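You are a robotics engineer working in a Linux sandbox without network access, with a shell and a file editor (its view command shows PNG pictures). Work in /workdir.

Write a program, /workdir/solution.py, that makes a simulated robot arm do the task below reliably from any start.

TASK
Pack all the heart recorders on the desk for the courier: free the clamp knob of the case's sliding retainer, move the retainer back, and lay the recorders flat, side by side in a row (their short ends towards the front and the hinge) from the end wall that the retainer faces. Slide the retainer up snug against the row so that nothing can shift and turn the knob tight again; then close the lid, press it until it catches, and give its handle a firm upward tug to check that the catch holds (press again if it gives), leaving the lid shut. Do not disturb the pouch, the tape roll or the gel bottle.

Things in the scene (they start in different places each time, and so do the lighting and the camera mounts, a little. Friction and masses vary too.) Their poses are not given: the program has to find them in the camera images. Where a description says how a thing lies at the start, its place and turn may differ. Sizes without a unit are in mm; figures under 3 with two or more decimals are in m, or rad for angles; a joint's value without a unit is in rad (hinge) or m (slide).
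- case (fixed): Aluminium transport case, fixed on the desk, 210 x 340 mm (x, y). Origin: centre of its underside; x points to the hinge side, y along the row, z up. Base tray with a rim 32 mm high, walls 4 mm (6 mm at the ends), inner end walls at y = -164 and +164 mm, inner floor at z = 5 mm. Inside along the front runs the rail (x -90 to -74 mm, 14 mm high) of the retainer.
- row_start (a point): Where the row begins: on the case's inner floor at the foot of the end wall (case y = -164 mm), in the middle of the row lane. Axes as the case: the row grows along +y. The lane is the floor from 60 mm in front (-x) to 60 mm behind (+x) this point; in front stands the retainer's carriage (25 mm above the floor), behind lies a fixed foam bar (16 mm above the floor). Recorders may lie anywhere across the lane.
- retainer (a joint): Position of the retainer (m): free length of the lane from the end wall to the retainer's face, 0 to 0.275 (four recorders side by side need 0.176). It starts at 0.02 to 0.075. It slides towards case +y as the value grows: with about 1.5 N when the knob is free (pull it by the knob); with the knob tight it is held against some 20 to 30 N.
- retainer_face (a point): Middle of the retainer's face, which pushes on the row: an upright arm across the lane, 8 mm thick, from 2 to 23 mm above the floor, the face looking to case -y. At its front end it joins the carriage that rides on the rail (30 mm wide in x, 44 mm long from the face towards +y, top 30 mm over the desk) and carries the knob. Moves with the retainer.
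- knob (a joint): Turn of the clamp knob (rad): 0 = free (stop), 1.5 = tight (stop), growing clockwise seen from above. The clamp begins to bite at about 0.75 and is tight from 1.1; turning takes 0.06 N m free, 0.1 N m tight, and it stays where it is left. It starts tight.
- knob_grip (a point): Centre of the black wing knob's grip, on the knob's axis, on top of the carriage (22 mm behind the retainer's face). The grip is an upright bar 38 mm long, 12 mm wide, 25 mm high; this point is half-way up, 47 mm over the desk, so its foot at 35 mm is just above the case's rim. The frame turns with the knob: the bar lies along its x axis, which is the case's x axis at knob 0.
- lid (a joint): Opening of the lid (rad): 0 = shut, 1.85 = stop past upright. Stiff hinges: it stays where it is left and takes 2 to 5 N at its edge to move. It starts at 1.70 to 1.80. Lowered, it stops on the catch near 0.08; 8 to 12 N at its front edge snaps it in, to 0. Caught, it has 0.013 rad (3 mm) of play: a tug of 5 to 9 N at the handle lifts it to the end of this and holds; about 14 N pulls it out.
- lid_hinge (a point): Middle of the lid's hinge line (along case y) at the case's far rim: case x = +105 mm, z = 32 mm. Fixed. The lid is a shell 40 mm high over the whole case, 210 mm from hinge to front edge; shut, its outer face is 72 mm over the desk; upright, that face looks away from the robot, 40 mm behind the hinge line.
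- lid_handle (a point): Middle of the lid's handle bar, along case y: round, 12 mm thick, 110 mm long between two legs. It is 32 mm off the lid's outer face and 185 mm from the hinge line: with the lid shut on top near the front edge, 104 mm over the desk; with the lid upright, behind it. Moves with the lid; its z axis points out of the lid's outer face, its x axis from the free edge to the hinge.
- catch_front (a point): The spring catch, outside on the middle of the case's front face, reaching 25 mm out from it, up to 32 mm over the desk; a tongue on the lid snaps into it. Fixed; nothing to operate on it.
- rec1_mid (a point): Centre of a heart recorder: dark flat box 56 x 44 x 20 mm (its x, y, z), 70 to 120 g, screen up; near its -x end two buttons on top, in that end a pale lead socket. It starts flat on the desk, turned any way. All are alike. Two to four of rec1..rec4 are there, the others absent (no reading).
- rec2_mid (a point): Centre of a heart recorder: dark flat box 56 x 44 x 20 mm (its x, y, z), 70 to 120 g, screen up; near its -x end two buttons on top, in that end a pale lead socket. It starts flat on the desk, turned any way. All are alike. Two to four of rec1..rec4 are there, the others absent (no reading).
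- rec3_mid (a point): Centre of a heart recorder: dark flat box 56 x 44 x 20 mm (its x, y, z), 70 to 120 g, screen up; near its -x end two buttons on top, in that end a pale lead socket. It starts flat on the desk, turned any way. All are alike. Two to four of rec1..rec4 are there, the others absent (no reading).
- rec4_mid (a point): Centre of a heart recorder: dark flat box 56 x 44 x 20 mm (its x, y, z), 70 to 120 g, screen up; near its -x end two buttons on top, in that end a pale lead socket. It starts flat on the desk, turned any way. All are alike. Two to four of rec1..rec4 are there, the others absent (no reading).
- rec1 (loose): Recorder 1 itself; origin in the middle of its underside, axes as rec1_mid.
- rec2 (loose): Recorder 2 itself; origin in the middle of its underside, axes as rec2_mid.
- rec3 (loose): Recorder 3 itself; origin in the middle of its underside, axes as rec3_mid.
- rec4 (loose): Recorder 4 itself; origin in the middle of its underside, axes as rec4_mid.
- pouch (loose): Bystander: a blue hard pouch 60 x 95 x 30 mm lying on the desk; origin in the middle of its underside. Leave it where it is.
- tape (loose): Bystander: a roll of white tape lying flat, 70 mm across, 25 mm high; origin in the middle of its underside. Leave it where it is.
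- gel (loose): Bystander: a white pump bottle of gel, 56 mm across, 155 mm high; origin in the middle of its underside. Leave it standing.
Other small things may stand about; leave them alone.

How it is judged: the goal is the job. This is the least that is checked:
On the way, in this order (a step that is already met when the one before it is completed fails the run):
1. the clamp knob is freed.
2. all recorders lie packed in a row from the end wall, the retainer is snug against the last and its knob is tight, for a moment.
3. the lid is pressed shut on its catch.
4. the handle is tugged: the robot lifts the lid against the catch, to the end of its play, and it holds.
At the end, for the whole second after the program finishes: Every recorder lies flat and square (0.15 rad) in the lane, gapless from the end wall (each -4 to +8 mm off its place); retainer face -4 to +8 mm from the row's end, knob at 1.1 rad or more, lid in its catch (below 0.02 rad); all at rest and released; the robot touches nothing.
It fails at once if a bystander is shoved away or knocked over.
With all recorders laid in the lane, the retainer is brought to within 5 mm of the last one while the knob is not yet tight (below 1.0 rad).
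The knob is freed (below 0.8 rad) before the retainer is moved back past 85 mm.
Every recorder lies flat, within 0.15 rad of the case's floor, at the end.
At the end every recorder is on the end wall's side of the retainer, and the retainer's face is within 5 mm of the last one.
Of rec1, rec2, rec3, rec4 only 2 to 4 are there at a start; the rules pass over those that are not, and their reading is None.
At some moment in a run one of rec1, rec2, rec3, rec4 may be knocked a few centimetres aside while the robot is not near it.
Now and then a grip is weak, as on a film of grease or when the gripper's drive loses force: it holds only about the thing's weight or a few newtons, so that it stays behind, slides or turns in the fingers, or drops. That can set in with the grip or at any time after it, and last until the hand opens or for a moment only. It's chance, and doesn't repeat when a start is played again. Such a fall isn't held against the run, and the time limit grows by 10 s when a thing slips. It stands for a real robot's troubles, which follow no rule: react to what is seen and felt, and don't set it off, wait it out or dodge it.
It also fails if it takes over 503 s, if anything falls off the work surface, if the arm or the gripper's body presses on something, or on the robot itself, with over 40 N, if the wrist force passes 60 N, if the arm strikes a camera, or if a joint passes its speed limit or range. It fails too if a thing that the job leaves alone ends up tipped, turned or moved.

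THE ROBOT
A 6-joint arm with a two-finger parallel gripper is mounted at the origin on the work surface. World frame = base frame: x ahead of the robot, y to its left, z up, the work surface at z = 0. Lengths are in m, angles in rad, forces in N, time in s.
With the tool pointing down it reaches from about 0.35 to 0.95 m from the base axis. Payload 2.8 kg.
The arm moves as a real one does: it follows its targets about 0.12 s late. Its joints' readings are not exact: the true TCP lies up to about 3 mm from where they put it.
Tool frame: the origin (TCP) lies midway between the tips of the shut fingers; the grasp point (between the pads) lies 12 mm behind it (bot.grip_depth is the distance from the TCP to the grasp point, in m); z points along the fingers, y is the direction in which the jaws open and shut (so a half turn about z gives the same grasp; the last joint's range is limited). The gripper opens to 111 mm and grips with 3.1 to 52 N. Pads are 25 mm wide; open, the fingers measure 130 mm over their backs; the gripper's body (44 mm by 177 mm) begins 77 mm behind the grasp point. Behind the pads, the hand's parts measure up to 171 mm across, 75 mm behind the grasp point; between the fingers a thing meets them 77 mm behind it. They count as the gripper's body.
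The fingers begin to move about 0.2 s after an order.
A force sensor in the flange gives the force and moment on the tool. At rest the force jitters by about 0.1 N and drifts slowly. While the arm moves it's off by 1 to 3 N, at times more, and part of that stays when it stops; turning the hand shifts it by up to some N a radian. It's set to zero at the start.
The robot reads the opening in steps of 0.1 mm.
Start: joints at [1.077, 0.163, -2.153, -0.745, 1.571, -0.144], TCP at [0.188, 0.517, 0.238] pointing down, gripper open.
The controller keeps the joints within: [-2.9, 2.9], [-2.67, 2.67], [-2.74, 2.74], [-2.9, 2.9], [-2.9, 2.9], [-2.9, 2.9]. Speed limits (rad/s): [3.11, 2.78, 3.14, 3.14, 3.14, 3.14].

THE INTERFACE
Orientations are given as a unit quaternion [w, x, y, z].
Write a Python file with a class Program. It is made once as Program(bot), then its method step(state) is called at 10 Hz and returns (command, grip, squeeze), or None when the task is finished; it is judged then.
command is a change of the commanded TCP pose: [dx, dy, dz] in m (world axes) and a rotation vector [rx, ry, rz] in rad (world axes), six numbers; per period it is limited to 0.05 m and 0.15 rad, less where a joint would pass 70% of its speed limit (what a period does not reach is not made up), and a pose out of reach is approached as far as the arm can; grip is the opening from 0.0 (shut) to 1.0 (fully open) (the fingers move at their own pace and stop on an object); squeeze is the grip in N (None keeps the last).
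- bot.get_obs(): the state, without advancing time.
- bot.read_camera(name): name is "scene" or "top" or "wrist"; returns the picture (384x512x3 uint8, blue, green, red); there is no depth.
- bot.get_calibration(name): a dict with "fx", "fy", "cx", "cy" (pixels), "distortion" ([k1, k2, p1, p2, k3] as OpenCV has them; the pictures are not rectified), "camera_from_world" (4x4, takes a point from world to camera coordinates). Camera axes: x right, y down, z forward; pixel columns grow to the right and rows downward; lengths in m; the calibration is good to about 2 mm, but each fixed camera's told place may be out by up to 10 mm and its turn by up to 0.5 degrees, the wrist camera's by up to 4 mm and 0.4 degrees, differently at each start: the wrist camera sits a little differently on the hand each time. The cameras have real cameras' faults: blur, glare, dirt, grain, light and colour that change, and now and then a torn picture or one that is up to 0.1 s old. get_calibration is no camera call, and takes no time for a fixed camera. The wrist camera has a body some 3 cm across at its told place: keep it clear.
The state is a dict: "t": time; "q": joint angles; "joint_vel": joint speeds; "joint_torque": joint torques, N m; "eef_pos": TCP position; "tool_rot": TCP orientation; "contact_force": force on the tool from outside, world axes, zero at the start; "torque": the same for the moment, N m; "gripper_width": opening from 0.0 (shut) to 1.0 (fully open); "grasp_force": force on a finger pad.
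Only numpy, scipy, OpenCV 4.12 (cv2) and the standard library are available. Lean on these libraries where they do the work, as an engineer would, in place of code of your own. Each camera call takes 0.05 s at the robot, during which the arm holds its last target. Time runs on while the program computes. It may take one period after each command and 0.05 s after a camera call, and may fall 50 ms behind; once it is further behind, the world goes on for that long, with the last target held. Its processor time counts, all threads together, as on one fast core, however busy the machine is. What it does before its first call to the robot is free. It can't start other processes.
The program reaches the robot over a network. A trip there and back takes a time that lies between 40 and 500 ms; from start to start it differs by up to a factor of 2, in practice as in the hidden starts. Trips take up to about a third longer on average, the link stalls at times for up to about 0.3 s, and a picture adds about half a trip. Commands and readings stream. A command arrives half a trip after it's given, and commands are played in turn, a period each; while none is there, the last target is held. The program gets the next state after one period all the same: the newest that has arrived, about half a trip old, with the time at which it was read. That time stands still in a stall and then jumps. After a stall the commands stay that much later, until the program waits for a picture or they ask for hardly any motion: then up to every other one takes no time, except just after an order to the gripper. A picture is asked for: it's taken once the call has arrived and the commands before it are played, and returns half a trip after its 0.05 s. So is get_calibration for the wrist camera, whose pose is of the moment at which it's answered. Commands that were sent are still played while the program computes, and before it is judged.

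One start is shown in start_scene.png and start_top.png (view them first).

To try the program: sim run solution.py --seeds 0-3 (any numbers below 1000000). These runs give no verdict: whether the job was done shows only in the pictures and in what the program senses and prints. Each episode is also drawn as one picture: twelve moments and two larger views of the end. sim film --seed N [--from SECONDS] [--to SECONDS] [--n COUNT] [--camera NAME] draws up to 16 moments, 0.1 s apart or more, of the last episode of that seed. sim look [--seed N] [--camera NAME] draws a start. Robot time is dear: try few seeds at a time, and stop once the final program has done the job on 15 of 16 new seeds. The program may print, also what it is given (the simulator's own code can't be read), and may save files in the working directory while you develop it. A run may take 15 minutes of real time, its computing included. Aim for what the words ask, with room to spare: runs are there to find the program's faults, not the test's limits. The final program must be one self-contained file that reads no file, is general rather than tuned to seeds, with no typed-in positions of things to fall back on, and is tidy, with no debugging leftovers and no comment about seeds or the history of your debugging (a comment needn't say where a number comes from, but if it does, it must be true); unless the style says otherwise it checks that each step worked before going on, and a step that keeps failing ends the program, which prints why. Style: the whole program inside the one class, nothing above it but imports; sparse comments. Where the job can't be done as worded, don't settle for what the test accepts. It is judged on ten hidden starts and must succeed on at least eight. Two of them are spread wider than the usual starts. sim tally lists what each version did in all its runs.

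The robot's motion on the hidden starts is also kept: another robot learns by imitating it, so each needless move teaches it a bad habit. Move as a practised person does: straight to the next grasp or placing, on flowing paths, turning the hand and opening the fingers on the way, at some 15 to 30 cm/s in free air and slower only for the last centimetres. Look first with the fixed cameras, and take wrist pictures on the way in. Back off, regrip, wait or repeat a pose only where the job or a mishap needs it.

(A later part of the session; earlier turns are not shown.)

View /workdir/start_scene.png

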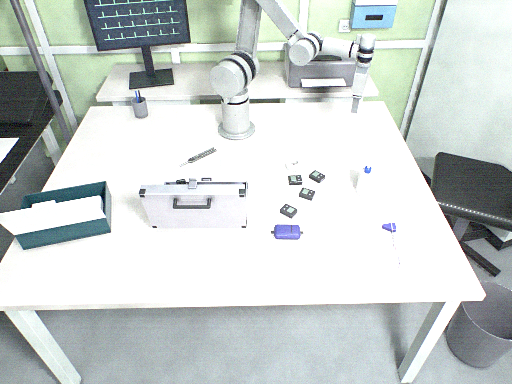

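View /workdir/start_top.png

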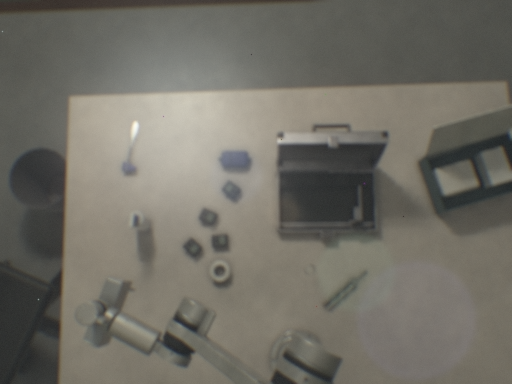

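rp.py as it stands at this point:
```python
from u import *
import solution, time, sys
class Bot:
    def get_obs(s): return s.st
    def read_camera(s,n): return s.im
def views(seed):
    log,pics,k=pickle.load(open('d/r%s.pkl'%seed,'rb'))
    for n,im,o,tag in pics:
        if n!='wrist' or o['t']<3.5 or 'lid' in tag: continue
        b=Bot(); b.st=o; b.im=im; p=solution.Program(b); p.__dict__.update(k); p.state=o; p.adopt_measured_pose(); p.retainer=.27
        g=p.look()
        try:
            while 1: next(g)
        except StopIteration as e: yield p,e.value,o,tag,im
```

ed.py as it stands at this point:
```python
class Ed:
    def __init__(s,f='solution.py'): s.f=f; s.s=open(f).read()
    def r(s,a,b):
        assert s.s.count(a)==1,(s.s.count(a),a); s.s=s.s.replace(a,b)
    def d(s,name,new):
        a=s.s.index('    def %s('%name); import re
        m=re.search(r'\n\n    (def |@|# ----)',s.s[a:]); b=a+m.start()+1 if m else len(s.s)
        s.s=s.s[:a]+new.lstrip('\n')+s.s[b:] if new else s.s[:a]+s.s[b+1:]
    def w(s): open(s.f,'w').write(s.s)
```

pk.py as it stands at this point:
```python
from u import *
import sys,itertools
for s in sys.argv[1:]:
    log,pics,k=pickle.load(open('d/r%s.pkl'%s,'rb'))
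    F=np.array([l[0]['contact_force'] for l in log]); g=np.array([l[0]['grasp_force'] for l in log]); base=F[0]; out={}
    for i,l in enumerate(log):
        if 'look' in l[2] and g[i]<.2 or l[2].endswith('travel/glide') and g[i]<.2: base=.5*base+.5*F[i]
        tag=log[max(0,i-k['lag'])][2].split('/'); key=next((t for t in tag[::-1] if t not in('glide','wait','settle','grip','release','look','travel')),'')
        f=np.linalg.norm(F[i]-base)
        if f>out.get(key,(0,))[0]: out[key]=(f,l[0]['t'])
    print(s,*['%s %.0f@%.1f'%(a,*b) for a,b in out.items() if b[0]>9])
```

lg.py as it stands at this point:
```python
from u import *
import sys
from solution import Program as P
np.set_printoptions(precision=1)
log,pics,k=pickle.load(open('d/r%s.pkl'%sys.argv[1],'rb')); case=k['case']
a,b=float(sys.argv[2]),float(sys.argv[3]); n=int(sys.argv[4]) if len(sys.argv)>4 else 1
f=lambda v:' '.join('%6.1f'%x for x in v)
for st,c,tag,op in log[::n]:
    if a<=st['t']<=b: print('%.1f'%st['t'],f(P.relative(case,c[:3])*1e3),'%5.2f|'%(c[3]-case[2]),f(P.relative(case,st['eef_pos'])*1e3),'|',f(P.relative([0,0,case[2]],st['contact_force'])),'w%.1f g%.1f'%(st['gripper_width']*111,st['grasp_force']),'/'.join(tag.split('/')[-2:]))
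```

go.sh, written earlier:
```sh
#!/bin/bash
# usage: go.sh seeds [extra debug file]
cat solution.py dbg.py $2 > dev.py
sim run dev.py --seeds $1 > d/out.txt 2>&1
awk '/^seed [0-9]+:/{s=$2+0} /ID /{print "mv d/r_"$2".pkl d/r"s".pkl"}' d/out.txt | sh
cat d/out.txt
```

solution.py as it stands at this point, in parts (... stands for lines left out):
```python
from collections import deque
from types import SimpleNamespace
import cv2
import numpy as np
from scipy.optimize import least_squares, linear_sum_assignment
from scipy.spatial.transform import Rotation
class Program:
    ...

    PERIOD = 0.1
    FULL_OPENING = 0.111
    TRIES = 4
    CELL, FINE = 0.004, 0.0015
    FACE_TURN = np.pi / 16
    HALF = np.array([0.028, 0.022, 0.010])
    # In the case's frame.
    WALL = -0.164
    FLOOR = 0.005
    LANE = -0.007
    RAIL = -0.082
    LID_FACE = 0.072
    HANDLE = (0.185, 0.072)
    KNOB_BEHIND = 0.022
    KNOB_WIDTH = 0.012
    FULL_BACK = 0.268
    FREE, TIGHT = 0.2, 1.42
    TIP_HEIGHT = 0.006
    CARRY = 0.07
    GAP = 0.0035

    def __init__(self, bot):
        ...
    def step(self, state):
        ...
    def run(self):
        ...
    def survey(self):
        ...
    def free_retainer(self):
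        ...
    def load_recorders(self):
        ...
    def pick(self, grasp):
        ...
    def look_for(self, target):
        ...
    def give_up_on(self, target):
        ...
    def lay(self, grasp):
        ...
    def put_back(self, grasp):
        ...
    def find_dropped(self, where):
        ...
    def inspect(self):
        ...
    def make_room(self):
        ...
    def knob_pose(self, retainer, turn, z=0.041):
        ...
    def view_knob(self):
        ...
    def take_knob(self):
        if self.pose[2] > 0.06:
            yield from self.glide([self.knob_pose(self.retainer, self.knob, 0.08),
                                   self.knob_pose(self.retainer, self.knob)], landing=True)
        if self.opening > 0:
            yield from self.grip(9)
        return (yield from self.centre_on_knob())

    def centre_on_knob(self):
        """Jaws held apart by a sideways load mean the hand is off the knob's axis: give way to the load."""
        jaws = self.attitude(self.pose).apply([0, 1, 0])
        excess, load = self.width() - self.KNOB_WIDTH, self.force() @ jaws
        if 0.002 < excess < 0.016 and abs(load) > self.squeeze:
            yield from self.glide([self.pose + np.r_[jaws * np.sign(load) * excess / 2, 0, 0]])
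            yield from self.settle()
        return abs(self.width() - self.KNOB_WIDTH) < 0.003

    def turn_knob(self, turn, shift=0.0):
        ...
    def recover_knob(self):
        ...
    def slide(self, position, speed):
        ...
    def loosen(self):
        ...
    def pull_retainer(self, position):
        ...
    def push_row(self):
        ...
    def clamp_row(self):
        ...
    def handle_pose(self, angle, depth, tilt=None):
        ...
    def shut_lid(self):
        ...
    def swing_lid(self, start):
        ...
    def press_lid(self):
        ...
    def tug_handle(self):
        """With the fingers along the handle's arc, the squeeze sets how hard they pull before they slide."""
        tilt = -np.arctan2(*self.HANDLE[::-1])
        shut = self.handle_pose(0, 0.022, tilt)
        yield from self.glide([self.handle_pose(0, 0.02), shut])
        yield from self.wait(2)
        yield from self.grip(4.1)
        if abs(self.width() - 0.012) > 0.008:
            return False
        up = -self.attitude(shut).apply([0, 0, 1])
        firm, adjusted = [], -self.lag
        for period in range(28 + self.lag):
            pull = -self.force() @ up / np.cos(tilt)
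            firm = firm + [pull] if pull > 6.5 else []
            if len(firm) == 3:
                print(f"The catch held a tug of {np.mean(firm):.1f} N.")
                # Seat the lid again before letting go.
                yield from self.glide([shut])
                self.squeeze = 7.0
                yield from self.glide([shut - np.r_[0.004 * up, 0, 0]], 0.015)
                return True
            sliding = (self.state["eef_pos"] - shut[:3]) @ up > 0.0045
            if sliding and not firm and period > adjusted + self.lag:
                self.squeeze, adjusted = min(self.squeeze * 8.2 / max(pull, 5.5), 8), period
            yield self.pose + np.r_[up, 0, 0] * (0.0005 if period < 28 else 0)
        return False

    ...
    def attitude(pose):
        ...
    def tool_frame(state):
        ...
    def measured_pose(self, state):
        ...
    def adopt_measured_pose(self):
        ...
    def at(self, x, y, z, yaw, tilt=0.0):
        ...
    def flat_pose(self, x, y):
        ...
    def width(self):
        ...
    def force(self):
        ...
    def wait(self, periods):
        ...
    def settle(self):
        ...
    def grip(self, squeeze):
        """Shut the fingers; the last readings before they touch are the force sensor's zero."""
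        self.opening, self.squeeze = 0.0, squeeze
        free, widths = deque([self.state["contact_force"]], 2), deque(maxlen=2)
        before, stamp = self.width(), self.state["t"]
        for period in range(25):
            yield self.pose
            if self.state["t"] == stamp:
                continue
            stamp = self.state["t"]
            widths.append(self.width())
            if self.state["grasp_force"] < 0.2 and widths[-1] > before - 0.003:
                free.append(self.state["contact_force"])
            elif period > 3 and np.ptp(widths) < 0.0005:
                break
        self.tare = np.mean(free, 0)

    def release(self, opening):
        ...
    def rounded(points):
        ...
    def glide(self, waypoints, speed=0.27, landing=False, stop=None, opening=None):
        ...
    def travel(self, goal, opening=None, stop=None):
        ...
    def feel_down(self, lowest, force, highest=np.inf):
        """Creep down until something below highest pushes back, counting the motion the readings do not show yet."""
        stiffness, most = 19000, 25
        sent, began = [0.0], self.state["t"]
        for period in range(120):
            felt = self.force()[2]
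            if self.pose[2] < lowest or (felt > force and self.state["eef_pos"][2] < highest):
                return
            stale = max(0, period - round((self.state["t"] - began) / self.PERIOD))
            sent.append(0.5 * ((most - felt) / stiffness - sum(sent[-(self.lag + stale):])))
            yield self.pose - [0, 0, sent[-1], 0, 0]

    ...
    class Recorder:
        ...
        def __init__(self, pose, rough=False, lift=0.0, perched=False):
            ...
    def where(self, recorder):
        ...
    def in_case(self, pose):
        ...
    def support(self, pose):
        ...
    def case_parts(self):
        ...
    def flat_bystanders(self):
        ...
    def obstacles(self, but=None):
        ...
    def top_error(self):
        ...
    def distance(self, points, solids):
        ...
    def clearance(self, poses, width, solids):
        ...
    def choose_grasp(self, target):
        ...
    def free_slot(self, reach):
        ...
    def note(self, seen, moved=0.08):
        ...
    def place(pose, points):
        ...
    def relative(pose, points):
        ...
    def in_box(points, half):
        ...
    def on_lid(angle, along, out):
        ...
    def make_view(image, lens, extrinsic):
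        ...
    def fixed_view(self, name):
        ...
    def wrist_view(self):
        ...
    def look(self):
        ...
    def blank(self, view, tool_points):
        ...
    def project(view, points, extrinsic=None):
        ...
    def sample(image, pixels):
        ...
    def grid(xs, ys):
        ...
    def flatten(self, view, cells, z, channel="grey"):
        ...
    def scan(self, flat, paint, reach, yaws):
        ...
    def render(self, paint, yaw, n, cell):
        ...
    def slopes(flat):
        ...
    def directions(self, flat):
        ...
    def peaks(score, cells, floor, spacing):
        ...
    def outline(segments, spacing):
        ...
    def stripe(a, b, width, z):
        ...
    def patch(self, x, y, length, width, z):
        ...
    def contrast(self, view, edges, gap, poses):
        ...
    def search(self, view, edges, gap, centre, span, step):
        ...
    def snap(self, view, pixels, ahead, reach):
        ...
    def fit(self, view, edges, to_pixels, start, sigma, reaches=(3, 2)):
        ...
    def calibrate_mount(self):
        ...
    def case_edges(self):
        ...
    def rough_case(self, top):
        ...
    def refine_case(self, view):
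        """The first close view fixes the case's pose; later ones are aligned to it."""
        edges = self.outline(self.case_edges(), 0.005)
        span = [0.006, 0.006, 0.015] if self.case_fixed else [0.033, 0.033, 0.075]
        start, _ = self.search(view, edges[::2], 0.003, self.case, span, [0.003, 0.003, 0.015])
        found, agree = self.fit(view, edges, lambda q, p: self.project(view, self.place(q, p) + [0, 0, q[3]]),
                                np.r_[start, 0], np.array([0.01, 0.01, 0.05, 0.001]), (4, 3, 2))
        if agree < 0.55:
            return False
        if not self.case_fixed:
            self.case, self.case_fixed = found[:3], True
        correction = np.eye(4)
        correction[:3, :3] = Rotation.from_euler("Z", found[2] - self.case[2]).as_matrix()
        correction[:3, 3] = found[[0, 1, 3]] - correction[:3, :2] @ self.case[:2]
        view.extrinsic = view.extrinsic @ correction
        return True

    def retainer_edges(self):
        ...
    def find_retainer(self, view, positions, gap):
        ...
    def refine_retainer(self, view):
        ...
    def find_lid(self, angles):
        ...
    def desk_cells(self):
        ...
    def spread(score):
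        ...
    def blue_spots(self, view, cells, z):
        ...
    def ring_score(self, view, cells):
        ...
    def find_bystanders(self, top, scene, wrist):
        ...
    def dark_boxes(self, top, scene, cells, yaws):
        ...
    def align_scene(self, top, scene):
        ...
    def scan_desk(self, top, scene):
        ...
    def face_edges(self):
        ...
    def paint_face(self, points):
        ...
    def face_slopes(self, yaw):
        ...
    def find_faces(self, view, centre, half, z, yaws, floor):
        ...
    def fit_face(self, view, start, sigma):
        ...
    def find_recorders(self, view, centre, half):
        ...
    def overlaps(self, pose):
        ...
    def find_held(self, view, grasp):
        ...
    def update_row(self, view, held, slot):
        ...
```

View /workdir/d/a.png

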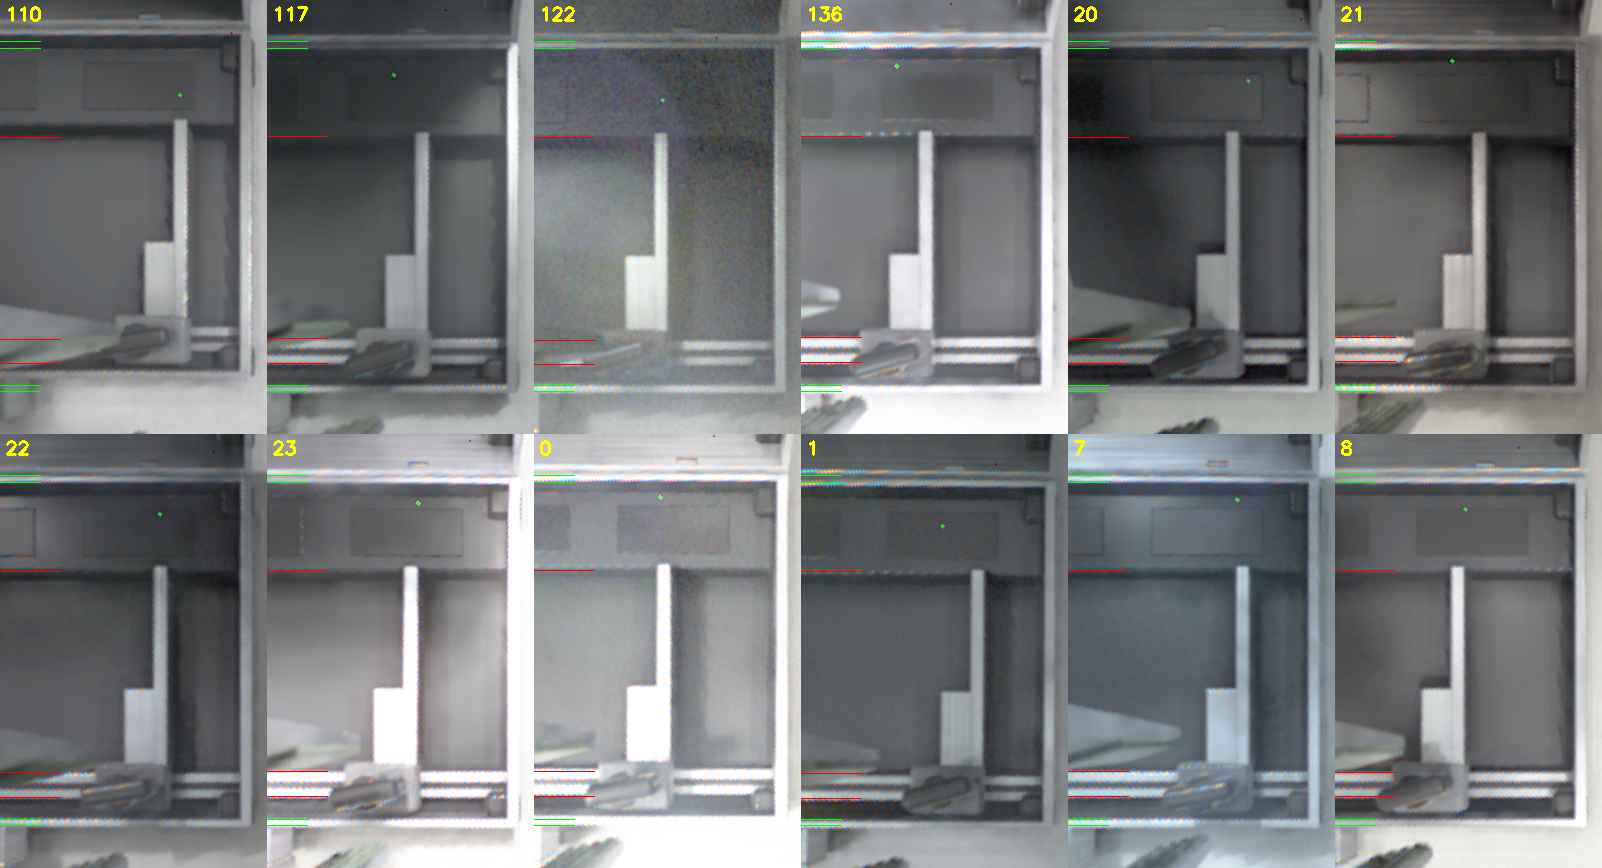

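```bash
cd /workdir && cat > t21.py <<'E'
from rp import *
rng=np.random.default_rng(0)
def sets(p):
    base=p.case_edges(); hinge=[((0.101,0.15,0.032),(0.101,-0.15,0.032))]; groove=p.stripe((p.RAIL,-.15),(p.RAIL,.15),-.004,.014)
    return [base,base+hinge,base+hinge+groove]
for s in (110,117,122,136,20,21,22,23,0,1,7,8,9,10,11,12,13,14,4,5):
  for p,v,o,tag,im in views(s):
    if 'view_knob' not in tag: continue
    true=p.case+(np.r_[p.place([0,0,p.case[2]],[.008,0]),0] if s==110 else 0); out=[]
    for E in sets(p):
        e=p.outline(E,.005); fit=lambda st:p.fit(v,e,lambda q,x:p.project(v,p.place(q,x)+[0,0,q[3]]),np.r_[st,0],np.array([.01,.01,.05,.001]),(4,3,2))
        q,ag=fit(true); dx=np.arange(-.014,.0141,.001)
        sc=p.contrast(v,e[::2],.002,np.array([np.r_[p.place(q[:3],[d,0]),q[2]] for d in dx]))
        bad=0
        for i in range(6):
            st,_=p.search(v,e[::2],.002,q[:3]+rng.uniform(-1,1,3)*[.003,.003,.008],[.014,.006,.02],[.002,.002,.01])
            bad+=np.linalg.norm(fit(st)[0][:2]-q[:2])>.002
        out.append('dx%.1f ag%.2f m%.2f bad%d |'%(p.relative(true,q[:2])[0]*1e3,ag,sc[abs(dx)<.0025].max()-sc[abs(dx)>.0045].max(),bad))
    print(s,'%.0f'%o['t'],*out)
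E
python3 t21.py
```

```text
110 8 dx0.8 ag0.65 m-0.01 bad6 | dx0.7 ag0.84 m0.12 bad0 | dx0.7 ag0.67 m0.12 bad0 |
110 53 dx-1.4 ag0.93 m0.29 bad0 | dx-1.3 ag0.94 m0.32 bad0 | dx-1.5 ag0.92 m0.38 bad0 |
117 8 dx-0.0 ag0.86 m0.06 bad0 | dx-0.2 ag0.89 m0.18 bad0 | dx-0.2 ag0.84 m0.13 bad0 |
117 64 dx-2.1 ag0.93 m0.26 bad0 | dx-2.1 ag0.93 m0.29 bad0 | dx-2.3 ag0.92 m0.30 bad0 |
122 8 dx-0.0 ag0.86 m0.17 bad0 | dx0.1 ag0.90 m0.29 bad0 | dx0.1 ag0.87 m0.26 bad0 |
122 64 dx-5.4 ag0.93 m0.35 bad0 | dx-5.3 ag0.94 m0.37 bad0 | dx-5.4 ag0.93 m0.36 bad0 |
136 8 dx-0.0 ag0.89 m0.27 bad0 | dx-0.0 ag0.92 m0.36 bad0 | dx-0.0 ag0.88 m0.37 bad0 |
136 60 dx-3.9 ag0.94 m0.32 bad0 | dx-2.4 ag0.85 m0.36 bad6 | dx-2.5 ag0.86 m0.32 bad6 |
20 9 dx0.0 ag0.80 m0.13 bad0 | dx0.3 ag0.86 m0.24 bad0 | dx0.3 ag0.81 m0.19 bad0 |
20 53 dx-3.5 ag0.93 m0.34 bad0 | dx-3.4 ag0.94 m0.35 bad0 | dx-3.4 ag0.92 m0.25 bad0 |
21 8 dx0.0 ag0.89 m0.11 bad0 | dx0.0 ag0.92 m0.33 bad0 | dx-0.1 ag0.90 m0.29 bad0 |
21 60 dx-1.9 ag0.94 m0.20 bad0 | dx-1.8 ag0.95 m0.28 bad0 | dx-1.9 ag0.93 m0.33 bad0 |
22 8 dx0.0 ag0.86 m0.13 bad0 | dx0.1 ag0.90 m0.25 bad0 | dx0.0 ag0.83 m0.22 bad0 |
22 72 dx-2.6 ag0.93 m0.34 bad0 | dx-2.5 ag0.94 m0.35 bad0 | dx-2.6 ag0.92 m0.34 bad0 |
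23 7 dx0.0 ag0.85 m0.11 bad0 | dx0.1 ag0.89 m0.26 bad0 | dx-0.1 ag0.84 m0.21 bad0 |
23 37 dx-1.9 ag0.90 m0.35 bad0 | dx-1.9 ag0.92 m0.39 bad0 | dx-2.4 ag0.88 m0.34 bad0 |
0 7 dx2.3 ag0.79 m0.20 bad0 | dx1.9 ag0.89 m0.35 bad0 | dx1.7 ag0.88 m0.32 bad0 |
0 52 dx0.0 ag0.90 m0.31 bad0 | dx0.1 ag0.90 m0.35 bad0 | dx-0.1 ag0.86 m0.25 bad0 |
1 8 dx-0.7 ag0.85 m0.14 bad0 | dx-0.9 ag0.89 m0.29 bad0 | dx-0.9 ag0.86 m0.31 bad0 |
1 50 dx-4.5 ag0.82 m0.37 bad3 | dx-4.3 ag0.85 m0.37 bad1 | dx-4.4 ag0.86 m0.34 bad4 |
1 57 dx0.0 ag0.93 m0.43 bad0 | dx0.0 ag0.94 m0.38 bad0 | dx-0.0 ag0.92 m0.36 bad0 |
7 8 dx0.0 ag0.88 m0.13 bad0 | dx0.2 ag0.91 m0.14 bad0 | dx0.1 ag0.87 m0.16 bad0 |
7 63 dx-2.9 ag0.93 m0.30 bad0 | dx-2.8 ag0.93 m0.31 bad0 | dx-2.9 ag0.92 m0.30 bad0 |
8 7 dx-0.0 ag0.85 m0.14 bad0 | dx-0.0 ag0.89 m0.27 bad0 | dx-0.1 ag0.86 m0.28 bad0 |
8 52 dx-1.9 ag0.93 m0.34 bad0 | dx-2.0 ag0.94 m0.36 bad0 | dx-2.0 ag0.92 m0.26 bad0 |
9 7 dx-0.0 ag0.88 m0.15 bad0 | dx-0.3 ag0.90 m0.30 bad0 | dx-0.3 ag0.90 m0.30 bad0 |
9 49 dx-1.4 ag0.92 m0.34 bad0 | dx-1.3 ag0.93 m0.35 bad0 | dx-1.4 ag0.91 m0.34 bad0 |
10 9 dx-0.0 ag0.85 m0.11 bad0 | dx-0.1 ag0.89 m0.29 bad0 | dx-0.0 ag0.85 m0.29 bad0 |
10 58 dx-1.0 ag0.84 m0.29 bad6 | dx-2.2 ag0.84 m0.36 bad6 | dx-2.2 ag0.86 m0.24 bad6 |
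11 8 dx-0.0 ag0.73 m0.05 bad0 | dx-0.2 ag0.88 m0.10 bad0 | dx-0.2 ag0.72 m0.14 bad0 |
11 61 dx-3.3 ag0.94 m0.38 bad0 | dx-3.4 ag0.95 m0.37 bad0 | dx-3.4 ag0.92 m0.32 bad0 |
12 7 dx-0.0 ag0.86 m0.11 bad0 | dx0.1 ag0.90 m0.28 bad0 | dx0.1 ag0.86 m0.28 bad0 |
12 58 dx-4.8 ag0.93 m0.36 bad0 | dx-2.6 ag0.80 m0.39 bad6 | dx-2.8 ag0.80 m0.38 bad6 |
12 65 dx-2.8 ag0.94 m0.34 bad0 | dx-2.6 ag0.94 m0.37 bad0 | dx-2.7 ag0.92 m0.39 bad0 |
12 85 dx-0.8 ag0.91 m0.36 bad0 | dx-0.7 ag0.92 m0.38 bad0 | dx-0.8 ag0.91 m0.37 bad0 |
13 7 dx-0.0 ag0.85 m0.06 bad0 | dx-0.3 ag0.89 m0.22 bad0 | dx-0.4 ag0.86 m0.22 bad0 |
13 50 dx-1.7 ag0.93 m0.31 bad0 | dx-1.7 ag0.93 m0.35 bad0 | dx-1.8 ag0.91 m0.35 bad0 |
14 7 dx-0.0 ag0.88 m0.07 bad0 | dx0.1 ag0.91 m0.19 bad0 | dx0.0 ag0.89 m0.17 bad0 |
14 39 dx-1.1 ag0.93 m0.19 bad0 | dx-0.9 ag0.93 m0.27 bad0 | dx-1.1 ag0.92 m0.29 bad0 |
14 47 dx-2.0 ag0.93 m0.21 bad3 | dx-1.9 ag0.93 m0.29 bad2 | dx-2.1 ag0.91 m0.32 bad5 |
14 55 dx-2.2 ag0.92 m0.22 bad0 | dx-2.0 ag0.93 m0.29 bad0 | dx-2.2 ag0.92 m0.31 bad0 |
4 7 dx0.4 ag0.86 m0.15 bad0 | dx0.6 ag0.90 m0.26 bad0 | dx0.6 ag0.86 m0.24 bad0 |
4 55 dx-2.6 ag0.94 m0.32 bad0 | dx-2.5 ag0.94 m0.37 bad0 | dx-2.6 ag0.92 m0.27 bad0 |
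4 63 dx-0.1 ag0.93 m0.31 bad0 | dx0.0 ag0.93 m0.39 bad0 | dx-0.0 ag0.92 m0.30 bad0 |
4 68 dx-1.8 ag0.94 m0.33 bad0 | dx-1.8 ag0.94 m0.39 bad0 | dx-1.8 ag0.92 m0.29 bad0 |
4 75 dx-0.8 ag0.94 m0.33 bad0 | dx-0.8 ag0.95 m0.43 bad0 | dx-0.9 ag0.92 m0.31 bad0 |
4 81 dx0.2 ag0.93 m0.31 bad0 | dx0.3 ag0.94 m0.37 bad0 | dx0.2 ag0.92 m0.27 bad0 |
4 88 dx0.2 ag0.93 m0.32 bad0 | dx0.3 ag0.94 m0.40 bad0 | dx0.2 ag0.92 m0.30 bad0 |
4 93 dx-0.2 ag0.94 m0.32 bad0 | dx-0.1 ag0.95 m0.38 bad0 | dx-0.2 ag0.92 m0.28 bad0 |
4 101 dx0.2 ag0.93 m0.33 bad0 | dx0.3 ag0.95 m0.41 bad0 | dx0.2 ag0.93 m0.31 bad0 |
4 106 dx-0.2 ag0.94 m0.32 bad0 | dx-0.1 ag0.94 m0.37 bad0 | dx-0.1 ag0.92 m0.28 bad0 |
4 113 dx-0.1 ag0.93 m0.33 bad0 | dx-0.0 ag0.95 m0.42 bad0 | dx-0.1 ag0.93 m0.31 bad0 |
4 118 dx0.0 ag0.93 m0.31 bad0 | dx0.1 ag0.94 m0.37 bad0 | dx0.1 ag0.92 m0.27 bad0 |
4 126 dx-0.0 ag0.94 m0.32 bad0 | dx0.0 ag0.95 m0.42 bad0 | dx-0.0 ag0.92 m0.31 bad0 |
4 131 dx0.2 ag0.94 m0.32 bad0 | dx0.3 ag0.94 m0.38 bad0 | dx0.2 ag0.92 m0.26 bad0 |
4 138 dx0.4 ag0.94 m0.32 bad0 | dx0.5 ag0.95 m0.41 bad0 | dx0.4 ag0.92 m0.30 bad0 |
4 143 dx-0.4 ag0.93 m0.32 bad0 | dx-0.3 ag0.94 m0.38 bad0 | dx-0.4 ag0.92 m0.28 bad0 |
4 151 dx0.0 ag0.93 m0.31 bad0 | dx0.1 ag0.94 m0.40 bad0 | dx-0.0 ag0.92 m0.30 bad0 |
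5 7 dx2.4 ag0.85 m0.07 bad0 | dx0.9 ag0.89 m0.05 bad0 | dx0.8 ag0.85 m0.12 bad0 |
5 53 dx-0.0 ag0.94 m0.35 bad0 | dx0.0 ag0.89 m0.30 bad0 | dx-0.2 ag0.88 m0.22 bad0 |
```

```bash
cd /workdir && python3 - <<'E'
from ed import Ed
e=Ed()
e.r('''        edges = self.outline(self.case_edges(), 0.005)
        span = [0.006, 0.006, 0.015] if self.case_fixed else [0.033, 0.033, 0.075]
        start, _ = self.search(view, edges[::2], 0.003, self.case, span, [0.003, 0.003, 0.015])
''','''        hinge_rim = [((0.101, 0.15, 0.032), (0.101, -0.15, 0.032))]
        edges, start = self.outline(self.case_edges() + hinge_rim, 0.005), self.case
        if not self.case_fixed:
            start, _ = self.search(view, edges[::2], 0.003, start, [0.033, 0.033, 0.075], [0.003, 0.003, 0.015])
        start, _ = self.search(view, edges[::2], 0.002, start, [0.012, 0.008, 0.03], [0.002, 0.002, 0.01])
''')
e.s=e.s.replace('centre_on_knob','centre_on_bar').replace('KNOB_WIDTH','BAR')
e.r('''    BAR = 0.012
''','')
e.r('''    # In the case's frame.
''','''    # Thickness of the knob's grip and of the lid's handle.
    BAR = 0.012
    # In the case's frame.
''')
e.r("mean the hand is off the knob's axis: give way to the load.","mean the hand is off the bar's middle: give way to the load.")
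e.r('''        if abs(self.width() - 0.012) > 0.008:
            return False
        up = -self.attitude(shut).apply([0, 0, 1])
''','''        yield from self.centre_on_bar()
        self.case = self.case + np.r_[(self.pose - shut)[:2], 0]
        if abs(self.width() - self.BAR) > 0.008:
            return False
        shut, up = self.pose, -self.attitude(shut).apply([0, 0, 1])
''')
e.r('''        free, widths = deque([self.state["contact_force"]], 2), deque(maxlen=2)
''','''        touching = self.state["grasp_force"] > 0.2
        free, widths = deque([self.tare if touching else self.state["contact_force"]], 2), deque(maxlen=2)
''')
e.r('''        stiffness, most = 19000, 25
''','''        stiffness = 19000
''')
e.r('''            stale = max(0, period''','''            most = 14 if self.state["grasp_force"] > 0.15 else 25
            stale = max(0, period''')
e.r("0.5 * ((most - felt) / stiffness - sum(sent[-(self.lag + stale):])))","0.5 * max((most - felt) / stiffness - sum(sent[-(self.lag + stale):]), 0))")
e.w()
E
awk 'length>120' solution.py; cat > t22.py <<'E'
from rp import *
rng=np.random.default_rng(0)
for s in (110,117,122,136,20,21,22,23,0,1,7,8,9,10,11,12,13,14,4,5):
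  out=[]
  for p,v,o,tag,im in views(s):
    if 'view_knob' not in tag or o['t']>70: continue
    c0=p.case.copy(); ex=v.extrinsic.copy(); R=[]; t=time.process_time()
    for i in range(6):
        v.extrinsic=ex; first=o['t']<12; p.case_fixed=not first
        p.case=c0+rng.uniform(-1,1,3)*([.025,.025,.04] if first else [.002,.002,.003]); ok=p.refine_case(v)
        R.append(p.relative(c0,(np.linalg.inv(ex)@v.extrinsic@np.r_[p.case[:2],0,1])[:2])*1e3 if ok else [99,99])
    out.append('%s±%.1f %.2fs'%(np.mean(R,0).round(1),np.ptp(R,axis=0).max(),(time.process_time()-t)/6))
  print(s,*out)
E
python3 t22.py
cat > off.py <<'E'

_Dbg = Program
class Program(_Dbg):
    def swing_lid(s,a):
        if not hasattr(s,'_o') and s.count==2: s._o=1; s.case=s.case+[0.008*np.sign(s.case[2]+.04),0,0]; s.say('OFFSET',np.sign(s.case[2]+.04))
        yield from super().swing_lid(a)
E
./go.sh 110,136,23,2 off.py | grep -v -e ' case T' -e ' ret T' -e ' recs' -e ' held \['; python3 pk.py 110 136 23 2; python3 vf.py 110 136 23 2
```

```text
110 [8.7 0. ]±0.0 0.36s [6.7 1.9]±0.0 0.06s
117 [-0.2 -0. ]±0.0 0.37s [-2.1  1.9]±0.0 0.05s
122 [0.1 0. ]±0.0 0.38s [-5.3  1.1]±0.0 0.06s
136 [0. 0.]±0.0 0.38s [-3.8  1.3]±0.0 0.05s
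20 [ 0.3 -0. ]±0.0 0.38s [-3.4  1.9]±0.0 0.05s
21 [ 0.  -9.5]±19.1 0.38s [-1.8  1.7]±0.0 0.05s
22 [0.1 0. ]±0.0 0.36s
23 [ 0.1 -0. ]±0.0 0.39s [-1.9  0.1]±0.0 0.06s
0 [ 1.9 -1. ]±0.0 0.38s [0.1 0. ]±0.0 0.06s
1 [-0.9 -1.8]±0.0 0.39s [-4.3  1.1]±3.0 0.07s [0. 0.]±0.0 0.06s
7 [ 0.2 -0. ]±0.0 0.32s [-2.8  0.5]±0.0 0.05s
8 [-0. -0.]±0.0 0.28s [-2.   0.3]±0.0 0.06s
9 [-0.3 -5.3]±31.6 0.29s [-1.3  1.5]±0.0 0.05s
10 [-0.1  0. ]±0.0 0.30s [-2.3  4.9]±0.0 0.05s
11 [-0.2  0.1]±0.0 0.27s [-3.4  0.4]±0.0 0.05s
12 [0.1 0. ]±0.0 0.30s [-4.7  0.9]±0.0 0.05s [-2.6  0.5]±0.0 0.05s
13 [-0.3  0. ]±0.0 0.33s [-1.7  0.2]±0.0 0.05s
14 [0.1 0. ]±0.0 0.35s [-1.  -1.3]±0.0 0.05s [-1.9 -0.8]±6.1 0.06s [-2.  -0.6]±0.0 0.05s
4 [ 0.6 -1.4]±0.0 0.34s [-2.5 -0.6]±0.0 0.05s [0.  0.2]±0.0 0.05s [-1.8 -1.1]±0.0 0.06s
5 [ 2.4 -2.5]±32.0 0.35s [ 0. -0.]±0.0 0.06s
seed 110: ran (78.03 s, 1.72 s of it while the program computed)
  peaks (forces smoothed over 0.04 s; joint_speed as a share of its limit): {'wrist_N': 28.54, 'joint_speed': 0.54}
  printed:
    ID 19742
    2.9 lag 5 case [ 0.516 -0.042  0.015] ret 0.032 gel [0.408 0.58 ] n 3
    14.3 slid to 0.1917 aim 0.1925 w 0.0120 [-8.4852 -6.9696 -0.6989]
    58.4 slid to 0.1311 aim 0.1240 w 0.0120 [-10.7     17.3773   2.8311]
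    3 recorders clamped, the retainer at 131 mm.
    64.2 lid 1.7005190632919718
    The catch held a tug of 8.6 N.
    Done: recorders packed and clamped, lid caught and tugged.
seed 136: ran (84.23 s, 1.61 s of it while the program computed)
  peaks (forces smoothed over 0.04 s; joint_speed as a share of its limit): {'wrist_N': 23.54, 'joint_speed': 0.52}
  printed:
    ID 19747
    2.8 lag 5 case [ 0.521 -0.123 -0.045] ret 0.068 gel [0.408 0.544] n 4
    14.4 slid to 0.2393 aim 0.2400 w 0.0120 [-12.2512  -0.67     8.8799]
    64.2 slid to 0.1755 aim 0.1680 w 0.0120 [-5.6575 19.8114 12.1078]
    4 recorders clamped, the retainer at 175 mm.
    69.8 lid 1.788963271061828
    The catch held a tug of 8.5 N.
    Done: recorders packed and clamped, lid caught and tugged.
seed 23: ran (88.59 s, 1.46 s of it while the program computed)
  peaks (forces smoothed over 0.04 s; joint_speed as a share of its limit): {'wrist_N': 30.81, 'joint_speed': 0.57}
  printed:
    ID 19746
    2.4 lag 5 case [ 0.513 -0.165 -0.08 ] ret 0.058 gel [0.46  0.536] n 2
    13.3 slid to 0.1442 aim 0.1450 w 0.0120 [-1.7141 -2.3897  7.4446]
    A recorder slipped out of the fingers.
    49.5 slid to 0.0852 aim 0.0800 w 0.0120 [-5.511  11.6334 10.7426]
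    2 recorders clamped, the retainer at 85 mm.
    55.4 lid 1.719401542476662
    55.4 OFFSET -1.0
    The catch was not felt to hold; pressing again.
    66.9 lid 0.17015373649631477
    The catch was not felt to hold; pressing again.
    78.6 lid 0.025088153730866404
    The catch held a tug of 7.4 N.
    Done: recorders packed and clamped, lid caught and tugged.
seed 2: ran (93.0 s, 1.35 s of it while the program computed)
  peaks (forces smoothed over 0.04 s; joint_speed as a share of its limit): {'wrist_N': 25.0, 'joint_speed': 0.56}
  printed:
    ID 19748
    3.3 lag 6 case [ 0.506 -0.189 -0.095] ret 0.052 gel [0.44 0.6 ] n 2
    15.0 slid to 0.1445 aim 0.1450 w 0.0120 [-7.0921 -2.1763 10.7644]
    47.7 slid to 0.0858 aim 0.0800 w 0.0120 [-2.1871 14.7752 12.7985]
    2 recorders clamped, the retainer at 86 mm.
    53.9 lid 1.7207698717266695
    53.9 OFFSET -1.0
    The catch was not felt to hold; pressing again.
    66.3 lid 0.16678408770529032
    The catch was not felt to hold; pressing again.
    79.4 lid 0.07890210576661491
    The catch held a tug of 7.8 N.
    Done: recorders packed and clamped, lid caught and tugged.
seed 2 drawn, picture: /workdir/pics/film_119_2.png
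seed 23 drawn, picture: /workdir/pics/film_119_23.png
seed 110 drawn, picture: /workdir/pics/film_119_110.png
seed 136 drawn, picture: /workdir/pics/film_119_136.png
4 run
110 take_knob 21@9.8 turn_knob 24@60.5 slide 21@58.3 pull_retainer 10@14.8 lay 10@47.7 clamp_row 24@61.0 shut_lid 19@75.5 swing_lid 18@68.2 feel_down 27@71.0 tug_handle 28@71.1
136 take_knob 21@9.9 turn_knob 25@64.7 slide 25@64.5 pull_retainer 14@14.8 clamp_row 21@66.7 shut_lid 19@81.6 swing_lid 14@74.1 press_lid 10@74.2 feel_down 9@76.8 tug_handle 22@77.2
23 take_knob 14@47.9 turn_knob 27@51.5 slide 18@49.5 clamp_row 26@52.1 shut_lid 15@77.3 swing_lid 21@59.6 press_lid 23@59.9 feel_down 24@60.5 tug_handle 25@63.9 centre_on_bar 10@73.1
2 turn_knob 24@49.8 slide 19@47.7 pull_retainer 11@15.6 clamp_row 22@50.6 shut_lid 19@90.4 swing_lid 24@68.4 press_lid 23@58.4 feel_down 23@59.5 tug_handle 26@84.9 centre_on_bar 11@73.3
110 n 3 gap seen -0.7 mm tug peak 10.2 N, >6N for 1.1 s, reseat -5.1
136 n 4 gap seen -0.2 mm tug peak 9.8 N, >6N for 1.1 s, reseat -2.8
23 n 2 gap seen -0.1 mm tug peak 9.2 N, >6N for 1.0 s, reseat 3.6
2 n 2 gap seen 0.4 mm tug peak 9.1 N, >6N for 2.4 s, reseat -1.3
```

```bash
cd /workdir && cat > t23.py <<'E'
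from rp import *
I=[]
for s in (110,117,122,136,20,21,22,23,0,1,2,7,8,9,10,11,12,13,14,4,5):
  for p,v,o,tag,im in views(s):
    if 'view_knob' not in tag: continue
    p.case_fixed=False; p.refine_case(v) if s in (0,1,4,5) else 0; q=p.case
    dy=np.arange(-.05,.0501,.001); P=np.array([np.r_[p.place(q,[0,d]),q[2]] for d in dy])
    wall=p.outline(p.case_edges()[:2],.005); out=[]
    for gap in (.003,.002):
        sc=p.contrast(v,wall,gap,P)*2; far=abs(dy)>.006
        out.append('true %.2f alias %.2f @%.0f'%(sc[abs(dy)<.002].max(),sc[far].max(),dy[far][sc[far].argmax()]*1e3))
    print(s,*out,'top err',((p.case-p.case_from_top)*1e3).round())
    if s in (21,9,5,110):
        g=p.place(q,p.grid(np.arange(.13,-.13,-.0006),np.arange(-.08,-.24,-.0006)))+[0,0,.032]
        a=cv2.remap(im,p.project(v,g).astype('f4'),None,cv2.INTER_CUBIC); I.append(a)
    break
cv2.imwrite('d/a.png',np.hstack(I))
E
python3 t23.py; python3 lg.py 23 62.5 66 | cut -c1-118
```

View /workdir/d/a.png

```text
110 true 1.00 alias 0.69 @-11 true 1.00 alias 0.61 @38 top err [ 22.   3. -10.]
117 true 1.00 alias 0.54 @40 true 1.00 alias 0.42 @40 top err [  6.  -6. -27.]
122 true 1.00 alias 0.67 @-20 true 1.00 alias 0.55 @-20 top err [18.  4.  9.]
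136 true 1.00 alias 0.68 @-11 true 1.00 alias 0.60 @-11 top err [ -8. -10.  17.]
20 true 1.00 alias 0.75 @-10 true 1.00 alias 0.61 @48 top err [ 4. 14.  8.]
21 true 1.00 alias 0.73 @-17 true 1.00 alias 0.68 @-18 top err [-9. -8.  7.]
22 true 1.00 alias 0.60 @-12 true 1.00 alias 0.58 @-11 top err [ 5.  3. 13.]
23 true 0.98 alias 0.62 @47 true 0.98 alias 0.49 @48 top err [ -1.  12. -10.]
0 true 0.99 alias 0.53 @44 true 0.99 alias 0.43 @44 top err [-4. -1. 14.]
1 true 1.00 alias 0.65 @29 true 1.00 alias 0.56 @43 top err [ 10. -18.   3.]
2 true 1.00 alias 0.67 @-36 true 1.00 alias 0.55 @-35 top err [-14.  -1.  -3.]
7 true 1.00 alias 0.69 @-12 true 1.00 alias 0.63 @-11 top err [-4.  3. -7.]
8 true 1.00 alias 0.46 @-10 true 1.00 alias 0.39 @-10 top err [-2. 11.  9.]
9 true 1.00 alias 0.69 @-31 true 1.00 alias 0.57 @-31 top err [-7. -5. 18.]
10 true 1.00 alias 0.76 @39 true 1.00 alias 0.67 @40 top err [ 5. -4. 15.]
11 true 1.00 alias 0.85 @-10 true 1.00 alias 0.74 @-9 top err [13.  4.  2.]
12 true 1.00 alias 0.68 @43 true 1.00 alias 0.57 @44 top err [ -1.  -5. -11.]
13 true 1.00 alias 0.75 @-32 true 1.00 alias 0.67 @31 top err [-11.  -7.   7.]
14 true 1.00 alias 0.57 @48 true 1.00 alias 0.42 @49 top err [ -2.  -5. -18.]
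4 true 1.00 alias 0.72 @46 true 1.00 alias 0.62 @46 top err [10.  5. 17.]
5 true 1.00 alias 0.84 @-32 true 1.00 alias 0.74 @-32 top err [ 5. -0. 12.]
62.5  -86.0    0.0   72.5 -1.57|  -84.1   -1.2   76.6 |    4.4  -10.2   -5.9 w22.2 g7.9 press_lid/feel_down
62.6  -86.0    0.0   72.5 -1.57|  -84.2   -1.2   76.4 |    3.7  -10.4   -5.8 w22.2 g7.7 press_lid/feel_down
62.7  -86.0    0.0   72.4 -1.57|  -84.2   -1.2   76.3 |    3.4  -10.9   -5.6 w22.2 g7.5 press_lid/feel_down
62.8  -86.0    0.0   72.3 -1.57|  -84.2   -1.2   76.2 |    3.1  -11.3   -5.5 w22.2 g7.3 press_lid/feel_down
62.9  -86.0    0.0   72.2 -1.57|  -84.3   -1.2   76.2 |    3.0  -11.4   -5.4 w22.2 g7.2 press_lid/feel_down
63.0  -86.0    0.0   72.2 -1.57|  -84.3   -1.2   76.1 |    2.7  -11.4   -5.5 w22.2 g7.1 press_lid/feel_down
63.1  -86.0    0.0   72.1 -1.57|  -84.3   -1.2   76.1 |    2.4  -11.5   -5.7 w22.2 g7.0 press_lid/feel_down
63.2  -86.0    0.0   72.1 -1.57|  -84.3   -1.2   76.0 |    1.8  -11.3   -5.5 w22.2 g6.9 press_lid/feel_down
63.3  -86.3    0.0   75.0 -1.57|  -84.3   -1.2   75.9 |    2.0  -11.9   -5.0 w22.2 g6.7 tug_handle/glide
63.4  -87.1    0.0   80.8 -1.57|  -84.4   -1.2   75.8 |    1.5  -12.1   -5.0 w22.2 g6.6 tug_handle/glide
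63.5  -88.6   -0.0   83.0 -1.57|  -84.4   -1.2   75.8 |    1.5  -12.4   -5.0 w22.2 g6.5 tug_handle/glide
63.6  -90.5    0.0   83.7 -1.57|  -84.4   -1.1   75.7 |    0.9  -12.5   -5.0 w22.2 g6.3 tug_handle/glide
63.7  -92.5    0.0   83.7 -1.57|  -84.4   -1.1   75.6 |    0.8  -12.4   -4.6 w22.2 g6.2 tug_handle/glide
63.8  -93.9    0.0   83.6 -1.57|  -84.5   -1.1   75.6 |    1.3  -13.3   -4.7 w22.2 g6.6 tug_handle/glide
63.9  -94.8    0.0   83.5 -1.57|  -85.0   -1.0   75.7 |    8.1  -19.1   -7.3 w22.9 g10.0 tug_handle/glide
64.0  -95.1    0.0   83.5 -1.57|  -90.4   -0.5   76.0 |    7.7  -18.0   -8.7 w32.0 g9.9 tug_handle/glide
64.1  -95.1    0.0   83.5 -1.57|  -93.0   -0.5   77.3 |    8.0   -4.5  -11.3 w35.3 g10.0 tug_handle/wait
64.2  -95.1    0.0   83.5 -1.57|  -93.9   -0.5   80.3 |    7.6    2.1   -9.9 w33.6 g10.0 tug_handle/wait
64.3  -95.1    0.0   83.5 -1.57|  -93.9   -0.6   82.2 |    6.2    0.5  -15.0 w31.3 g10.0 tug_handle/grip
64.4  -95.1    0.0   83.5 -1.57|  -94.5   -0.8   83.2 |    7.1    1.2   -5.0 w29.2 g10.0 tug_handle/grip
64.5  -95.1    0.0   83.5 -1.57|  -95.3   -0.8   83.0 |    7.7    3.1   -4.9 w26.8 g10.0 tug_handle/grip
64.6  -95.1    0.0   83.5 -1.57|  -95.7   -0.8   83.2 |    8.6    2.8   -4.7 w26.5 g10.0 tug_handle/grip
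64.7  -95.1    0.0   83.5 -1.57|  -96.0   -0.8   83.2 |    8.4    2.9   -4.8 w26.8 g10.0 tug_handle/grip
64.8  -95.1    0.0   83.5 -1.57|  -97.3   -1.5   82.9 |   -1.0   -1.7    3.5 w29.2 g4.1 tug_handle/grip
64.9  -95.1    0.0   83.5 -1.57|  -97.4   -1.6   82.9 |   -1.1   -1.3    2.7 w29.2 g4.1 release/wait
65.0  -95.1    0.0   83.5 -1.57|  -97.4   -1.6   82.9 |   -1.3   -1.3    2.8 w29.2 g4.1 release/wait
65.1  -95.1    0.0   83.5 -1.57|  -97.4   -1.6   82.9 |   -1.2   -1.4    3.0 w29.2 g4.1 release/wait
65.2  -95.1    0.0   83.5 -1.57|  -97.4   -1.6   82.9 |   -1.2   -1.2    2.8 w29.2 g4.1 release/wait
65.3  -94.5    0.0   85.6 -1.57|  -97.4   -1.6   82.9 |   -1.3   -1.2    2.9 w29.2 g4.1 shut_lid/glide
65.4  -93.3    0.0   90.4 -1.57|  -97.4   -1.6   82.9 |   -1.3   -1.2    2.8 w29.2 g4.1 shut_lid/glide
65.5  -91.0    0.0   99.0 -1.57|  -97.4   -1.6   82.9 |   -1.2   -1.2    2.9 w29.2 g4.1 shut_lid/glide
65.6  -87.9    0.0  110.9 -1.57|  -98.8   -2.2   82.5 |  -10.8   -4.8    1.7 w34.3 g0.0 shut_lid/glide
65.7  -84.7    0.0  122.9 -1.57|  -99.2   -1.7   82.2 |  -11.5   -5.4    1.6 w35.7 g0.0 shut_lid/glide
65.8  -82.5    0.0  131.5 -1.57|  -97.5   -1.1   83.0 |  -10.6   -5.5    2.4 w36.0 g0.0 shut_lid/glide
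65.9  -81.2    0.0  136.3 -1.57|  -96.8   -0.6   83.9 |  -11.5   -5.6    1.7 w36.0 g0.0 shut_lid/glide
```

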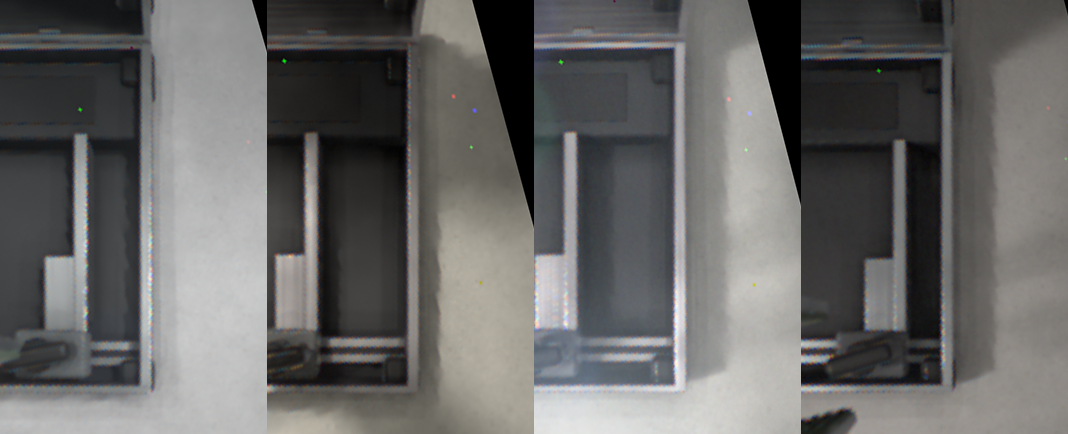

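```bash
cd /workdir && python3 - <<'E'
from ed import Ed
e=Ed()
e.r('''        edges, start = self.outline(self.case_edges() + hinge_rim, 0.005), self.case
        if not self.case_fixed:
            start, _ = self.search(view, edges[::2], 0.003, start, [0.033, 0.033, 0.075], [0.003, 0.003, 0.015])
        start, _ = self.search(view, edges[::2], 0.002, start, [0.012, 0.008, 0.03], [0.002, 0.002, 0.01])
''','''        edges, walls = self.outline(self.case_edges() + hinge_rim, 0.005), self.outline(self.case_edges()[:2], 0.005)
        # The long edges give x and yaw, the end walls give y.
        doubt = 0.012 if self.case_fixed else 0.036
        start, _ = self.search(view, edges, 0.002, self.case, [doubt, 0, 2.2 * doubt], [0.0015, 1, 0.008])
        poses = np.array([np.r_[self.place(start, [0, y]), start[2]] for y in np.arange(-doubt, doubt, 0.001)])
        start = poses[self.contrast(view, walls, 0.002, poses).argmax()]
''')
e.r("0.002 < excess < 0.016","0.002 < excess < 0.022")
e.w()
E
sed -i 's/range(6)/range(12)/; s/\/6))/\/12))/; s/(110,117/(2,110,117/; s/>70/>80/' t22.py; python3 t22.py;  awk 'length>120' solution.py
```

```text
2 [1.  0.8]±0.0 0.09s [-0.6  4.7]±0.0 0.03s
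110 [ 0. -0.]±0.0 0.09s [-1.9  1. ]±0.0 0.03s
117 [-0.2 -0. ]±0.0 0.10s [-2.1  1.9]±0.0 0.03s
122 [0.1 0. ]±0.0 0.10s [-5.3  1.1]±0.0 0.03s
136 [0. 0.]±0.0 0.10s [-3.6  1.5]±0.0 0.03s
20 [ 0.3 -0. ]±0.0 0.09s [-3.4  1.9]±0.0 0.03s
21 [ 0. -0.]±0.0 0.09s [-1.8  1.7]±0.0 0.03s
22 [0.1 0. ]±0.0 0.09s [-2.5  3. ]±0.0 0.03s
23 [0.9 0.7]±0.0 0.10s [-1.2  2.3]±0.0 0.03s
0 [ 1.9 -1. ]±0.0 0.10s [0.1 0. ]±0.0 0.03s
1 [-0.9 -1.8]±0.0 0.10s [-4.2  0.4]±3.0 0.05s [0. 0.]±0.0 0.04s
7 [ 0.2 -0. ]±0.0 0.11s [-2.8  0.5]±0.0 0.03s
8 [-0. -0.]±0.0 0.10s [-2.   0.3]±0.0 0.03s
9 [-0.3 -0. ]±0.0 0.11s [-1.3  1.5]±0.0 0.04s
10 [-0.1  0. ]±0.0 0.11s [-2.3  4.9]±0.0 0.04s
11 [-0.1 -0.6]±7.8 0.10s [-3.4  0.4]±0.0 0.03s
12 [0.1 0. ]±0.0 0.11s [-4.7  0.9]±0.0 0.03s [-2.6  0.5]±0.0 0.04s
13 [-0.3  0. ]±0.0 0.10s [-1.7  0.2]±0.0 0.03s
14 [0.1 0. ]±0.0 0.10s [-0.9 -1.3]±0.0 0.04s [-1.9  0.2]±0.0 0.03s [-2.  -0.6]±0.0 0.03s
4 [ 0.6 -1.4]±0.0 0.10s [-2.5 -0.6]±0.0 0.03s [0.  0.2]±0.0 0.03s [-1.8 -1.1]±0.0 0.03s [-0.8  0.2]±0.0 0.03s
5 [1.8 2.8]±7.7 0.11s [ 0. -0.]±0.0 0.04s
```

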